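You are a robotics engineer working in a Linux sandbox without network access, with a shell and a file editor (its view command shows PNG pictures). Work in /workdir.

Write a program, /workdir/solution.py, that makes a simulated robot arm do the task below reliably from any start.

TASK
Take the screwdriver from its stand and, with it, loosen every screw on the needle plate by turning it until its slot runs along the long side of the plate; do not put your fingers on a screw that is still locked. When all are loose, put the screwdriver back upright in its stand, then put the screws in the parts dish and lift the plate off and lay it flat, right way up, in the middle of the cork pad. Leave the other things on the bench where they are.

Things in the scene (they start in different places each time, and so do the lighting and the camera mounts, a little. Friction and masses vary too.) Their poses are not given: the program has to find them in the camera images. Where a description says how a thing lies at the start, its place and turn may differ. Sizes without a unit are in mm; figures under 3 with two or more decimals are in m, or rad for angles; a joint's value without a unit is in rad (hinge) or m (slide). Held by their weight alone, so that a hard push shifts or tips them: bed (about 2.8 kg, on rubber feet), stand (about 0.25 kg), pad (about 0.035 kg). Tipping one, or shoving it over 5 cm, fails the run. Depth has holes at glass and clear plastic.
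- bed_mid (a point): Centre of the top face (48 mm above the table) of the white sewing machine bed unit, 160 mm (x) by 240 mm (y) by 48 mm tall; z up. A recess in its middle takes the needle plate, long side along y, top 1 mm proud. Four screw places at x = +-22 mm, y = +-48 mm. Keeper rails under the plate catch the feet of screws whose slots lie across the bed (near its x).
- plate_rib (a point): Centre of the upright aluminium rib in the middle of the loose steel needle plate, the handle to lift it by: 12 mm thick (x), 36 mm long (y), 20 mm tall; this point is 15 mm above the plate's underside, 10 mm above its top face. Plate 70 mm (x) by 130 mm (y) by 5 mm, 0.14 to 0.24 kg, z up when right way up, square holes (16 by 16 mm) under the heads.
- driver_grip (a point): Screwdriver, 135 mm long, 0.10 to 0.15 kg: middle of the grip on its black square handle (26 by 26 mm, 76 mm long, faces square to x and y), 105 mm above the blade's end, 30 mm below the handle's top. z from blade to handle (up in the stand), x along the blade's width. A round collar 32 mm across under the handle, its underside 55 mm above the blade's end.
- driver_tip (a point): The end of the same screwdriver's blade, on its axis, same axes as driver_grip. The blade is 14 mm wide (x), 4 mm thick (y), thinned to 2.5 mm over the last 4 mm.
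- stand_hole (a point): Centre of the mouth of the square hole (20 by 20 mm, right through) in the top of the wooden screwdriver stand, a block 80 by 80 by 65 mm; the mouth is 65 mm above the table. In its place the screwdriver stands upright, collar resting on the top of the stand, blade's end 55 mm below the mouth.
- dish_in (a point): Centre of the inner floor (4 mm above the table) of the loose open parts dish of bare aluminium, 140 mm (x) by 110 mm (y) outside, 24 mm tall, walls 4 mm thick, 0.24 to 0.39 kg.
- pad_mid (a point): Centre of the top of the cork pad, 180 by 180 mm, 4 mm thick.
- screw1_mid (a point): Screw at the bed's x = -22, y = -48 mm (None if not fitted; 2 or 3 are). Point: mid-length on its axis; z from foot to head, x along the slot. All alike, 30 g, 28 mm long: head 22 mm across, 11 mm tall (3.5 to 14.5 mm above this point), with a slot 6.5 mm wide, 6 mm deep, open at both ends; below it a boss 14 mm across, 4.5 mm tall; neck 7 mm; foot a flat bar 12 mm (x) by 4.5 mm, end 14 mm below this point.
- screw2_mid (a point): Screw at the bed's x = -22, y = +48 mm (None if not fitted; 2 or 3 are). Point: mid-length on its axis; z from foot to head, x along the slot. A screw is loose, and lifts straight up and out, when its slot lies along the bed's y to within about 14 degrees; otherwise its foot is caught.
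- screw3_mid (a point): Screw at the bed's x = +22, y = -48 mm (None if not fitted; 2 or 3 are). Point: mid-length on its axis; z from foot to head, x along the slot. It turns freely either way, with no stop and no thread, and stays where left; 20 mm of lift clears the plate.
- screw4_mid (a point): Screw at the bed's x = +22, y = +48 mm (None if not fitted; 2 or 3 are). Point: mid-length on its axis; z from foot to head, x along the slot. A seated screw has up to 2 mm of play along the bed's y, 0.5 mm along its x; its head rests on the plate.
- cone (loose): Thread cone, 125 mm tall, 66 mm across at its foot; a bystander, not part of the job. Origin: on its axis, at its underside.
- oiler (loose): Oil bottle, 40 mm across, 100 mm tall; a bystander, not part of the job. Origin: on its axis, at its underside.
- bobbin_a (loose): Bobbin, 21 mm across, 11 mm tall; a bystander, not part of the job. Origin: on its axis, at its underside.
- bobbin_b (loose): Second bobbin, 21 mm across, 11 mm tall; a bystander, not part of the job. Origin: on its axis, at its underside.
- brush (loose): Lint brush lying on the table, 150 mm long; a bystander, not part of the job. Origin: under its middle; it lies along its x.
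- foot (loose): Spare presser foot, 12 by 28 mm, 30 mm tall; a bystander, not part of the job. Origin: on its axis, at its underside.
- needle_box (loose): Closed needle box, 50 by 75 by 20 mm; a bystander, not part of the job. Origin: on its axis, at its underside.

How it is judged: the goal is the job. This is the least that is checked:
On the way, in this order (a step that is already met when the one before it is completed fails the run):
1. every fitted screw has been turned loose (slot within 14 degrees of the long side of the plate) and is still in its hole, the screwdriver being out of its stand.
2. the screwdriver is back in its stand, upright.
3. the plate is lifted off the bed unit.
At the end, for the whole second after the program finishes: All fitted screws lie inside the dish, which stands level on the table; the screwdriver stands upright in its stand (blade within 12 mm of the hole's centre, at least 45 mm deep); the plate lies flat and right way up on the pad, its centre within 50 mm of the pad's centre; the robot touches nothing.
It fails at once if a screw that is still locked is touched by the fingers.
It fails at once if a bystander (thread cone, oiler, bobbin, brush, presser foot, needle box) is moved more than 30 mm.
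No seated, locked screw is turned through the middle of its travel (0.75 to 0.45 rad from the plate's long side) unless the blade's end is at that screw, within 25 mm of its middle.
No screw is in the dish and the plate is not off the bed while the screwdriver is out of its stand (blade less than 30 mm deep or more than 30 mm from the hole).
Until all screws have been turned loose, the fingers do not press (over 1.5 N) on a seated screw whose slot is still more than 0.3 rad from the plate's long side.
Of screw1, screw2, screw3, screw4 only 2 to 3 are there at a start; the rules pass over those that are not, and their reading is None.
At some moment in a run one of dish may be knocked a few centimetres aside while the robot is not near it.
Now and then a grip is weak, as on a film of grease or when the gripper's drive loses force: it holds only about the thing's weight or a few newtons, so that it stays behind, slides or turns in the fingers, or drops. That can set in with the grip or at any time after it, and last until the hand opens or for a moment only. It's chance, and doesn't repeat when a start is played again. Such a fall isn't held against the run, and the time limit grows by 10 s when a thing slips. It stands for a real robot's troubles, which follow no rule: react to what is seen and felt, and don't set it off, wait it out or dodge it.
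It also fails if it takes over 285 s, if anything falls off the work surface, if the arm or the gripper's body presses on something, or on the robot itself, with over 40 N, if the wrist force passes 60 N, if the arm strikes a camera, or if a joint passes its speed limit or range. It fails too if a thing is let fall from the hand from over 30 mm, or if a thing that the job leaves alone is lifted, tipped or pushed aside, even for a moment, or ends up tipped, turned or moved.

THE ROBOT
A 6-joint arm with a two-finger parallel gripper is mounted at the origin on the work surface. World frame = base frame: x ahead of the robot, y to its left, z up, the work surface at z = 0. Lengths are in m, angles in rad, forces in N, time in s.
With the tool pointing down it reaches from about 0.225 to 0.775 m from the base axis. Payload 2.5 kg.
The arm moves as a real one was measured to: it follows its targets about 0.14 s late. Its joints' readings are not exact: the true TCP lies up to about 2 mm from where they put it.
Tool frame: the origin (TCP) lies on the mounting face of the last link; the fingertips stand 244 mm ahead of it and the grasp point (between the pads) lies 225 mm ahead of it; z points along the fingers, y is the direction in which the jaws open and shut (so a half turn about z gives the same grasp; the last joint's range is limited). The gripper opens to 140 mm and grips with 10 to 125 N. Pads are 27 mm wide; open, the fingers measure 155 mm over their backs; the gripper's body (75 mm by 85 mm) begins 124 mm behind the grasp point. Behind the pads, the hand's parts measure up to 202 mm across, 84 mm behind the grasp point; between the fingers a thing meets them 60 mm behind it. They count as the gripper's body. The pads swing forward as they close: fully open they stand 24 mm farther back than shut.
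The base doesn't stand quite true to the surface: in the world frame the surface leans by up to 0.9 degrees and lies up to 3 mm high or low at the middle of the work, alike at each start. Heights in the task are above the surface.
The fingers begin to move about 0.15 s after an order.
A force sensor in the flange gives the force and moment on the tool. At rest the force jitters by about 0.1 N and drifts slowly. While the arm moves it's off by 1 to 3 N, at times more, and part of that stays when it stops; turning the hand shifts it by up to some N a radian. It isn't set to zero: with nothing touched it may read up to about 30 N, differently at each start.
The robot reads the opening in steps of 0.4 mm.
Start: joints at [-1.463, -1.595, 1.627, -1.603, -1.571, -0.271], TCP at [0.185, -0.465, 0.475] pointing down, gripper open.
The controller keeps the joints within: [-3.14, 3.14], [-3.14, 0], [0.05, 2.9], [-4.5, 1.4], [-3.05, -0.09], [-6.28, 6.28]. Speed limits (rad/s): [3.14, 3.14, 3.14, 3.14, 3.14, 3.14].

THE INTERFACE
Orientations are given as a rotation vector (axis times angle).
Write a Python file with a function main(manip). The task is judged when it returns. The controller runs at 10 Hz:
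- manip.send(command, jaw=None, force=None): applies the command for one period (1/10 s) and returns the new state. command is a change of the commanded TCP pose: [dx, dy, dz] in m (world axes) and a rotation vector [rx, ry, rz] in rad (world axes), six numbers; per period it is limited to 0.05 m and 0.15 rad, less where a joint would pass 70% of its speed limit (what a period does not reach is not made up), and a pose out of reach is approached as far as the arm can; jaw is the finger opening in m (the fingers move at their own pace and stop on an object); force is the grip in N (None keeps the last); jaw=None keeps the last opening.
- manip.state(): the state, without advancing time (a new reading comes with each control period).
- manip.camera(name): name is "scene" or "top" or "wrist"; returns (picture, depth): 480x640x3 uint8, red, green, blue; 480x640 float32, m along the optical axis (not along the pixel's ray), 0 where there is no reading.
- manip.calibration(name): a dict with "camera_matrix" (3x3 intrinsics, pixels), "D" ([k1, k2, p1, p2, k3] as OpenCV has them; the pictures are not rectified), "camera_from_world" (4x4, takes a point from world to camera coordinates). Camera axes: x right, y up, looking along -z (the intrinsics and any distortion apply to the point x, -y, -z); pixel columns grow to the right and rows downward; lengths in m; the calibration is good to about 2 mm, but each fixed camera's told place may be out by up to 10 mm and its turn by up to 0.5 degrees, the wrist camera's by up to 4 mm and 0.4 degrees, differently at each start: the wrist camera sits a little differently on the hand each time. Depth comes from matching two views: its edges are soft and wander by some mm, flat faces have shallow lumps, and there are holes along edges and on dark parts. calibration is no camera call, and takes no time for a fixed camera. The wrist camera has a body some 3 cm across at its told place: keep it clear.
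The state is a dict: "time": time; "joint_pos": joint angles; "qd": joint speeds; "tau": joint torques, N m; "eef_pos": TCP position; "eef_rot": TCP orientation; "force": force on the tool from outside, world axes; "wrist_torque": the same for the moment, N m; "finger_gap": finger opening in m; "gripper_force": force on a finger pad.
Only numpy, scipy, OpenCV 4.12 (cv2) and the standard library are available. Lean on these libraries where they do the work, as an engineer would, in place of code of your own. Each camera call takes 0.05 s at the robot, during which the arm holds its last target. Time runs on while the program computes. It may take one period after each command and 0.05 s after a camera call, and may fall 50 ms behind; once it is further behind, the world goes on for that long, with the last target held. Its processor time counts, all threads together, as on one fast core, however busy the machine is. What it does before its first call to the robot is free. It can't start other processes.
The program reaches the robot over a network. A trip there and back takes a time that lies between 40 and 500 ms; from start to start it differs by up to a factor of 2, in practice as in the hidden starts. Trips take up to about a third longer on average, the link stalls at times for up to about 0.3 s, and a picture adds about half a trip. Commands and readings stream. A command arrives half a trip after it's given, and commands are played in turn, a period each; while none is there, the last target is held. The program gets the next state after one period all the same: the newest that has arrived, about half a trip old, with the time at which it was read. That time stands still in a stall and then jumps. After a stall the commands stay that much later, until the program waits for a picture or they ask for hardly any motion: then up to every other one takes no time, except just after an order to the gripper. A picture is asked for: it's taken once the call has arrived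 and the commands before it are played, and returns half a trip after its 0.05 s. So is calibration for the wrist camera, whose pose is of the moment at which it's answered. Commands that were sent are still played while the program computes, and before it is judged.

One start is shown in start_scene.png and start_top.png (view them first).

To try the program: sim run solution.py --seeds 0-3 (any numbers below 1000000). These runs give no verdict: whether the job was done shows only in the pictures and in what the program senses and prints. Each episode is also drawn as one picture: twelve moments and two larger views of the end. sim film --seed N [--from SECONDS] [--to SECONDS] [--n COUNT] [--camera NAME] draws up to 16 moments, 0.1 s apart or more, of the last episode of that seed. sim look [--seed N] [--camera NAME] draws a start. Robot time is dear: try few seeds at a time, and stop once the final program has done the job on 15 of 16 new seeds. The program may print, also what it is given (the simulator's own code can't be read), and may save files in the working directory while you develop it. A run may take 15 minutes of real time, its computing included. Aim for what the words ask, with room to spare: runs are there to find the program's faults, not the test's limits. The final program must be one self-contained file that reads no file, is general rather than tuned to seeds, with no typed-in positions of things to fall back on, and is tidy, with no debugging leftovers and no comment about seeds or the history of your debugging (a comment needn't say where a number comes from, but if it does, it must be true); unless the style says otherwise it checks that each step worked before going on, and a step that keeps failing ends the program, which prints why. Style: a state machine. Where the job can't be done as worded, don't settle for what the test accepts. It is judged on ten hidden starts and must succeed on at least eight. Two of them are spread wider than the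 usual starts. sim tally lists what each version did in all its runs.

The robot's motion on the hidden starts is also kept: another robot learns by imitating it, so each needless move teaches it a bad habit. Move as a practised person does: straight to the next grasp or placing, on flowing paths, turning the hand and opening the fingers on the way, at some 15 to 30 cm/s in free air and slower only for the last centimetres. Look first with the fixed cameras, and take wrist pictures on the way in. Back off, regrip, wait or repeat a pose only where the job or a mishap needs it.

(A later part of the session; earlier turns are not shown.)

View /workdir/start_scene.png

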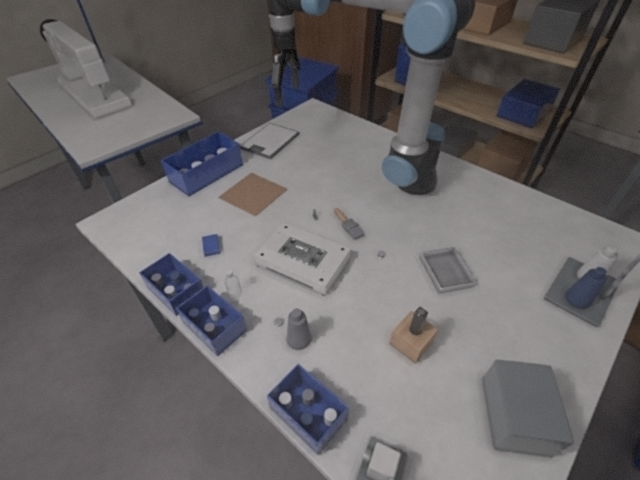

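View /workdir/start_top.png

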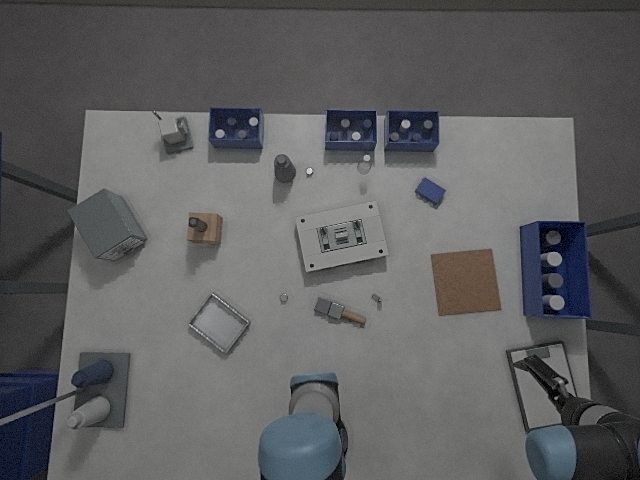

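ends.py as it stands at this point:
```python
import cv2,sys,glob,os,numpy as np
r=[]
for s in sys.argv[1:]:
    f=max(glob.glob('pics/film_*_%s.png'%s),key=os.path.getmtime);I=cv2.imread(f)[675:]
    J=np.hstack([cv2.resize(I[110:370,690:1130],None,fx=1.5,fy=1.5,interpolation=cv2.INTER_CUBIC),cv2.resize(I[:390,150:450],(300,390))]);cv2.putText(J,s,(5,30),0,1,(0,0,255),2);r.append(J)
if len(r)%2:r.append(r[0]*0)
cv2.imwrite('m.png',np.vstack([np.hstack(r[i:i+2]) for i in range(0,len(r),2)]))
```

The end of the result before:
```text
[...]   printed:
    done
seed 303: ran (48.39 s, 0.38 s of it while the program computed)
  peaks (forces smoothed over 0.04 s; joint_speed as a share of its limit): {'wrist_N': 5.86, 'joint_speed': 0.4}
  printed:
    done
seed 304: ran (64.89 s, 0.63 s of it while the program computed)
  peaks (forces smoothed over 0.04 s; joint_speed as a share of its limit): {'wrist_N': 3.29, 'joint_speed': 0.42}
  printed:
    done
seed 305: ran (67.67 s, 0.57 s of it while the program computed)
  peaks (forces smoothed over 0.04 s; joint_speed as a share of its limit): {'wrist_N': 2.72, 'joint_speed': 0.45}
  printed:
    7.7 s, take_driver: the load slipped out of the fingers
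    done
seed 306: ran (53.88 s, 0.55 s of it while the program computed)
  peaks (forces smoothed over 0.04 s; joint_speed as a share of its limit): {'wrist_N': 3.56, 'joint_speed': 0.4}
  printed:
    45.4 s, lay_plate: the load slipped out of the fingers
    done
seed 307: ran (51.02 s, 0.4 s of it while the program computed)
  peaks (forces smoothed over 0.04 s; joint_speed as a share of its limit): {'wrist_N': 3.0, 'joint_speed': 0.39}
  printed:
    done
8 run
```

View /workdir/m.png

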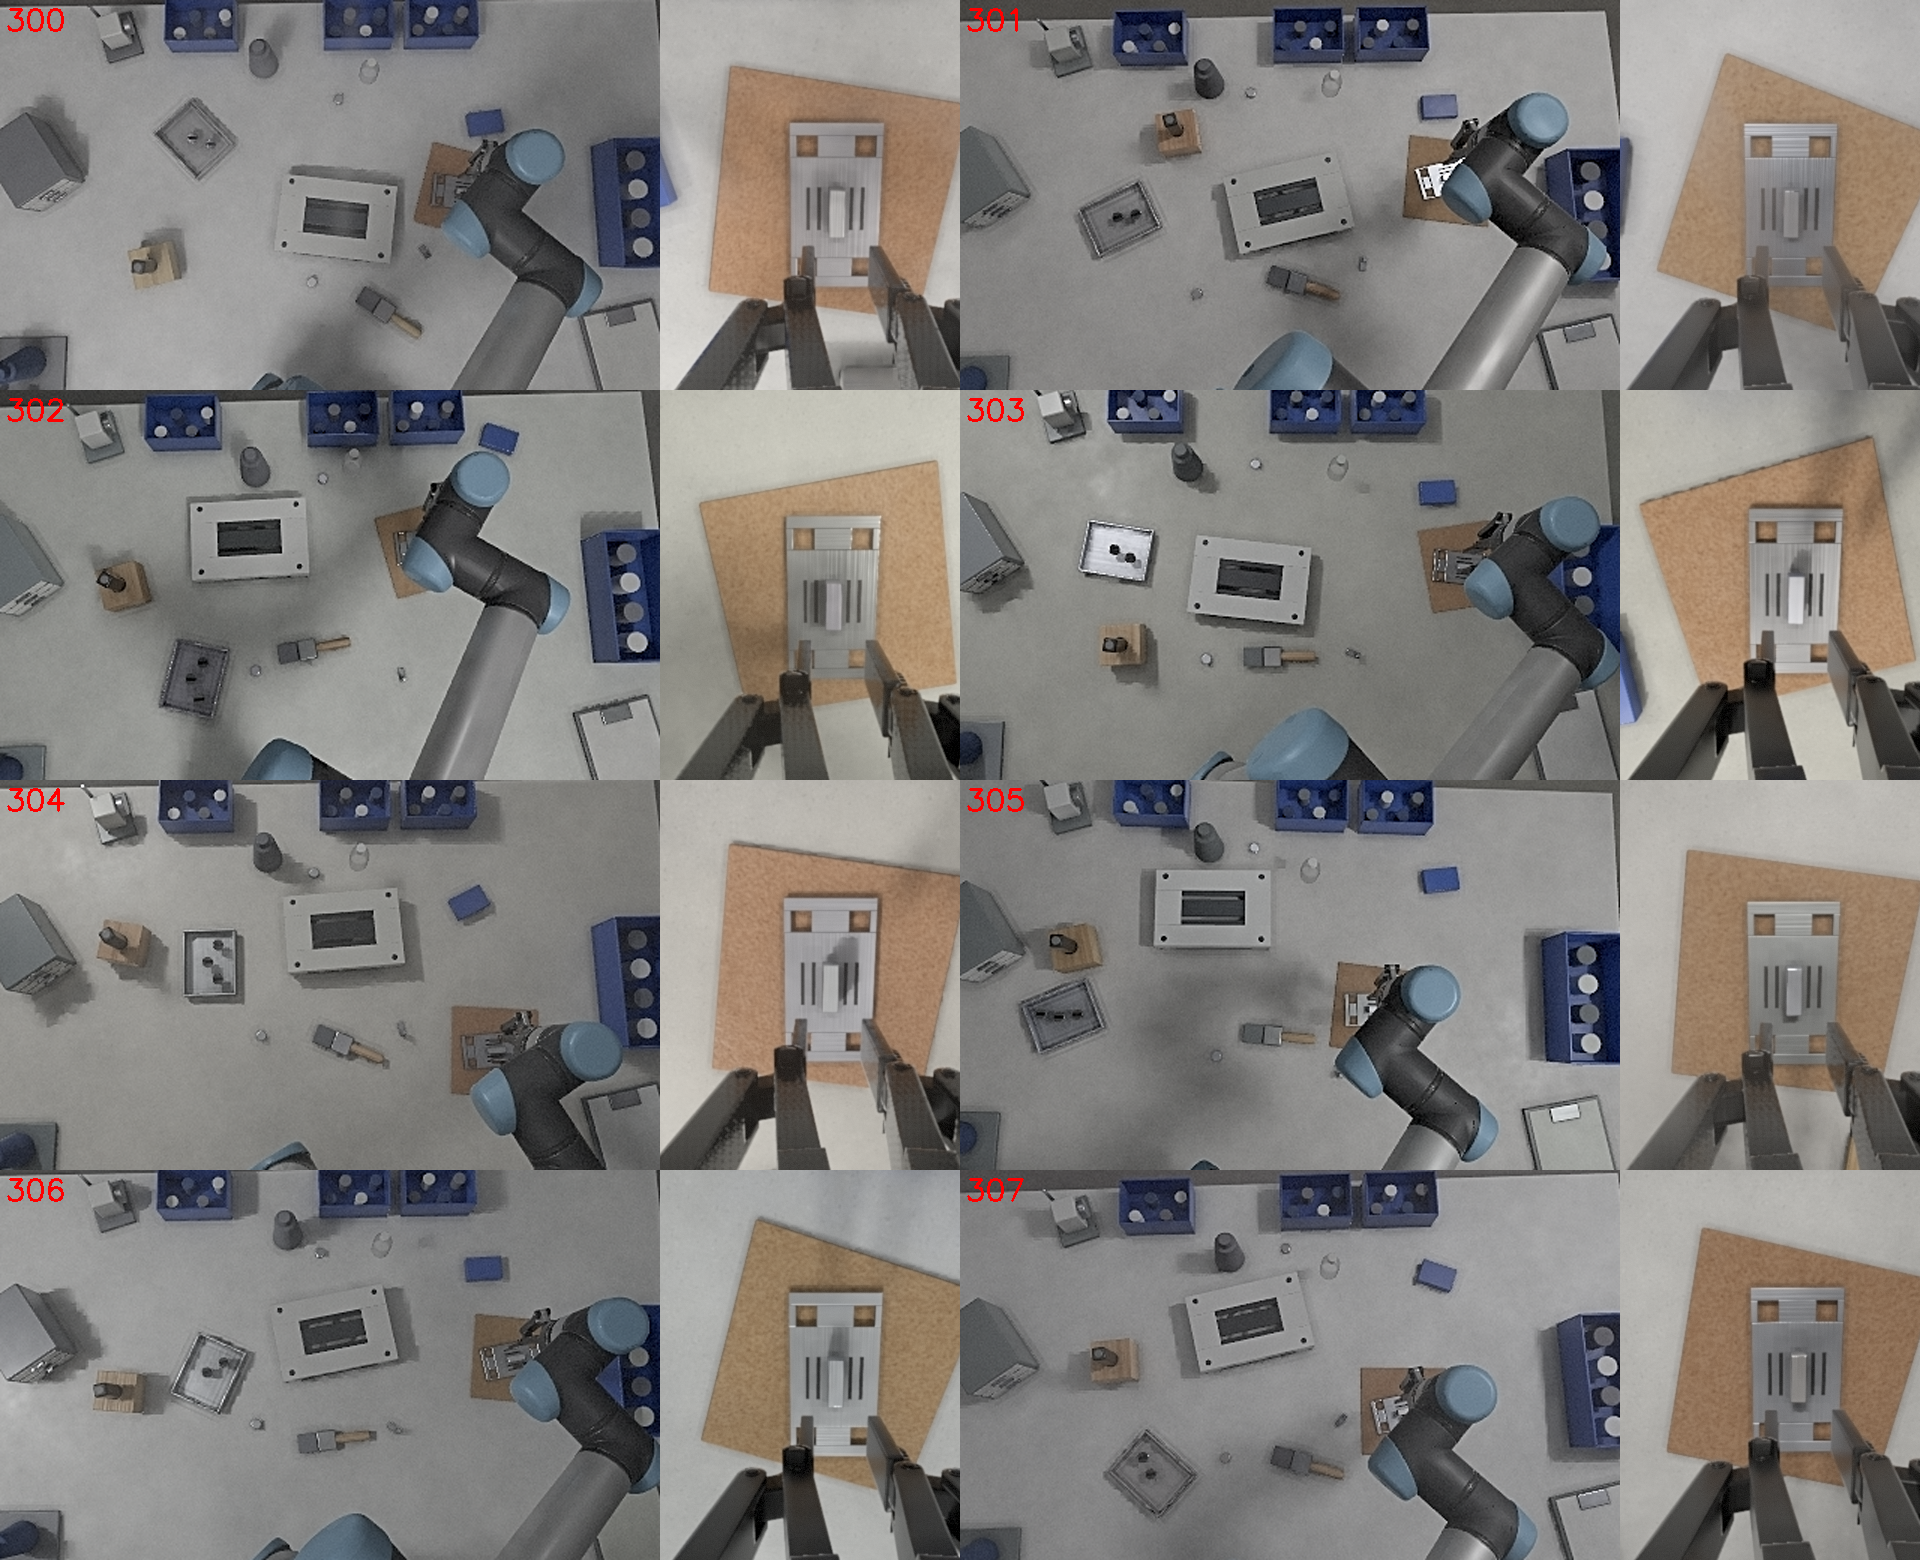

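```bash
cd /workdir && md5sum solution.py && sim run solution.py --seeds 308-315 | grep -v drawn; python3 ends.py 308 309 310 311 312 313 314 315
```

```text
87e5d47e8589968f94676de5a0d7e5da  solution.py
seed 308: ran (50.05 s, 0.4 s of it while the program computed)
  peaks (forces smoothed over 0.04 s; joint_speed as a share of its limit): {'wrist_N': 4.62, 'joint_speed': 0.41}
  printed:
    done
seed 309: ran (60.57 s, 0.57 s of it while the program computed)
  peaks (forces smoothed over 0.04 s; joint_speed as a share of its limit): {'wrist_N': 4.69, 'joint_speed': 0.48}
  printed:
    done
seed 310: ran (50.64 s, 0.45 s of it while the program computed)
  peaks (forces smoothed over 0.04 s; joint_speed as a share of its limit): {'wrist_N': 4.16, 'joint_speed': 0.44}
  printed:
    done
seed 311: ran (54.49 s, 0.51 s of it while the program computed)
  peaks (forces smoothed over 0.04 s; joint_speed as a share of its limit): {'wrist_N': 3.34, 'joint_speed': 0.42}
  printed:
    35.5 s, place_screw: the load slipped out of the fingers
    46.4 s, lay_plate: the load slipped out of the fingers
    done
seed 312: ran (64.07 s, 0.61 s of it while the program computed)
  peaks (forces smoothed over 0.04 s; joint_speed as a share of its limit): {'wrist_N': 3.15, 'joint_speed': 0.45}
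  printed:
    done
seed 313: ran (65.68 s, 0.59 s of it while the program computed)
  peaks (forces smoothed over 0.04 s; joint_speed as a share of its limit): {'wrist_N': 11.32, 'joint_speed': 0.47}
  printed:
    done
seed 314: ran (49.67 s, 0.52 s of it while the program computed)
  peaks (forces smoothed over 0.04 s; joint_speed as a share of its limit): {'wrist_N': 4.71, 'joint_speed': 0.39}
  printed:
    done
seed 315: ran (68.46 s, 0.68 s of it while the program computed)
  peaks (forces smoothed over 0.04 s; joint_speed as a share of its limit): {'wrist_N': 4.28, 'joint_speed': 0.42}
  printed:
    36.7 s, place_screw: the load slipped out of the fingers
    53.1 s, place_screw: the load slipped out of the fingers
    done
8 run
```

View /workdir/m.png

```bash
cd /workdir && sim tally | tail -30; cat ends.py
```

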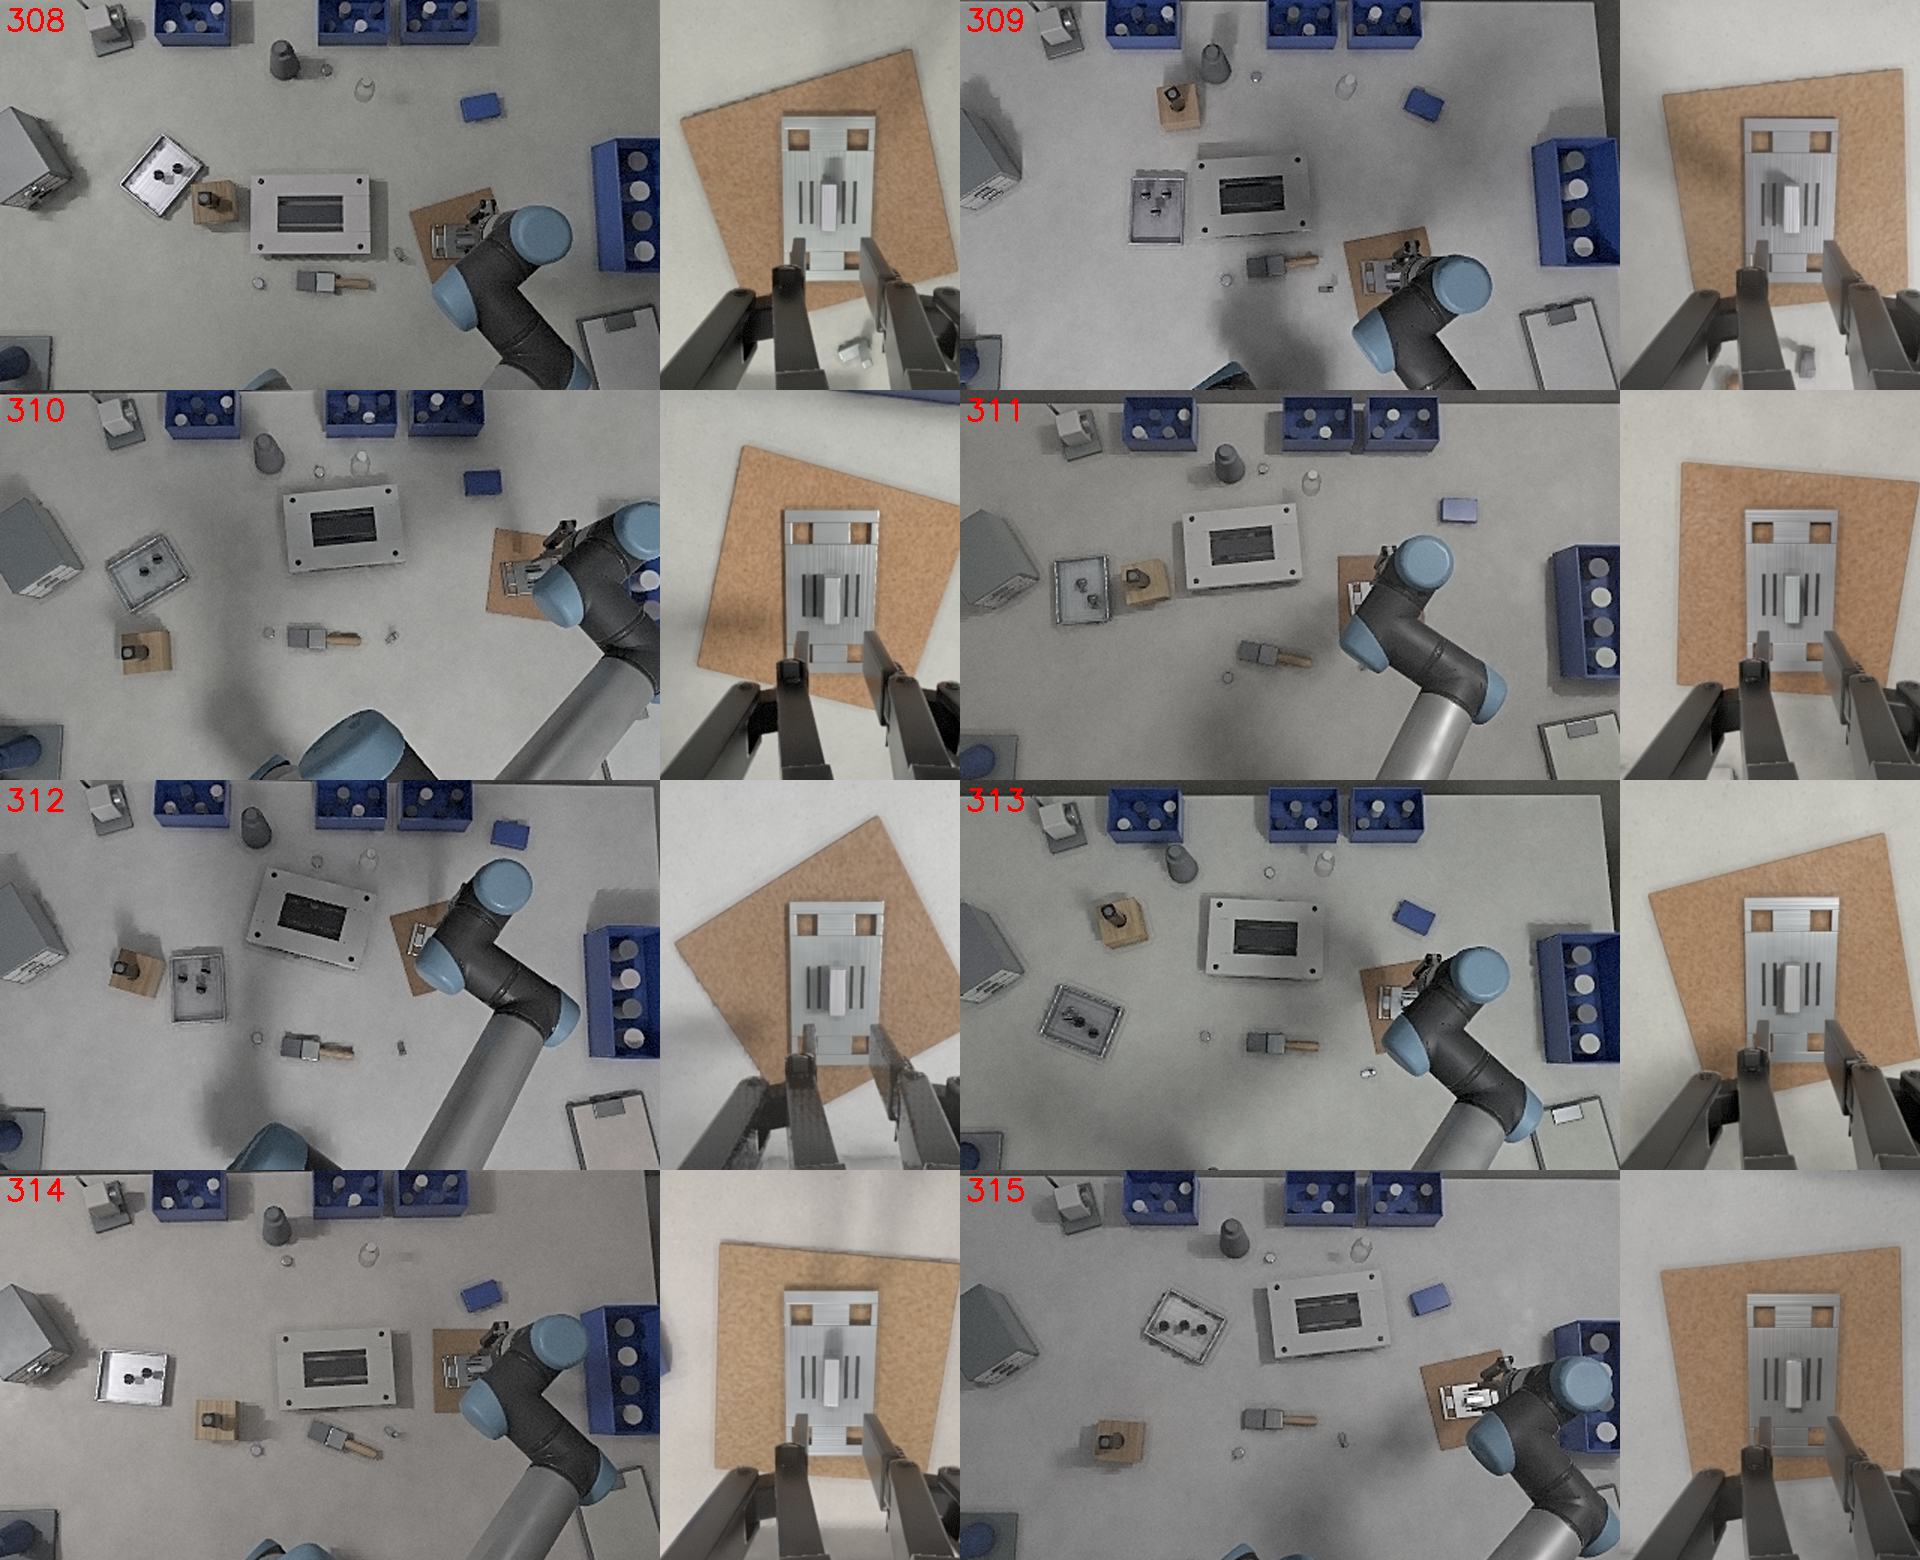

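```text
versions 1-13: 40 runs
version 14, p0.py: 41 runs, on seeds 13,100-139; peak wrist force 0 N, highest fall 0 mm, largest shift of a thing to be left alone 0 mm
version 15, dev.py: 8 runs, on seeds 200-207; peak wrist force 5 N, highest fall 33 mm, largest shift of a thing to be left alone 0 mm
version 16, t.py: 1 runs, on seeds 13; peak wrist force 6 N, highest fall 37 mm, largest shift of a thing to be left alone 0 mm
version 17, t.py: 4 runs, on seeds 15-18; peak wrist force 9 N, highest fall 102 mm, largest shift of a thing to be left alone 236 mm
version 18, t.py: 1 runs, on seeds 16; peak wrist force 4 N, highest fall 58 mm, largest shift of a thing to be left alone 0 mm
version 19, t.py: 3 runs, on seeds 19-21; peak wrist force 10 N, highest fall 74 mm, largest shift of a thing to be left alone 0 mm
version 20, t.py: 1 runs, on seeds 19; peak wrist force 7 N, highest fall 73 mm, largest shift of a thing to be left alone 0 mm
version 21, t.py: 1 runs, on seeds 16; peak wrist force 4 N, highest fall 69 mm, largest shift of a thing to be left alone 0 mm
version 22, t.py: 4 runs, on seeds 22-25; peak wrist force 63 N, highest fall 222 mm, largest shift of a thing to be left alone 0 mm
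version 23, t.py: 1 runs, on seeds 23; peak wrist force 8 N, highest fall 78 mm, largest shift of a thing to be left alone 0 mm
version 24, t.py: 2 runs, on seeds 26-27; peak wrist force 5 N, highest fall 56 mm, largest shift of a thing to be left alone 0 mm
version 25, solution.py as it stands: 16 runs, on seeds 300-315; peak wrist force 11 N, highest fall 1 mm, largest shift of a thing to be left alone 0 mm
import cv2,sys,glob,os,numpy as np
r=[]
for s in sys.argv[1:]:
    f=max(glob.glob('pics/film_*_%s.png'%s),key=os.path.getmtime);I=cv2.imread(f)[675:]
    J=np.hstack([cv2.resize(I[110:370,690:1130],None,fx=1.5,fy=1.5,interpolation=cv2.INTER_CUBIC),cv2.resize(I[:390,150:450],(300,390))]);cv2.putText(J,s,(5,30),0,1,(0,0,255),2);r.append(J)
if len(r)%2:r.append(r[0]*0)
cv2.imwrite('m.png',np.vstack([np.hstack(r[i:i+2]) for i in range(0,len(r),2)]))
```

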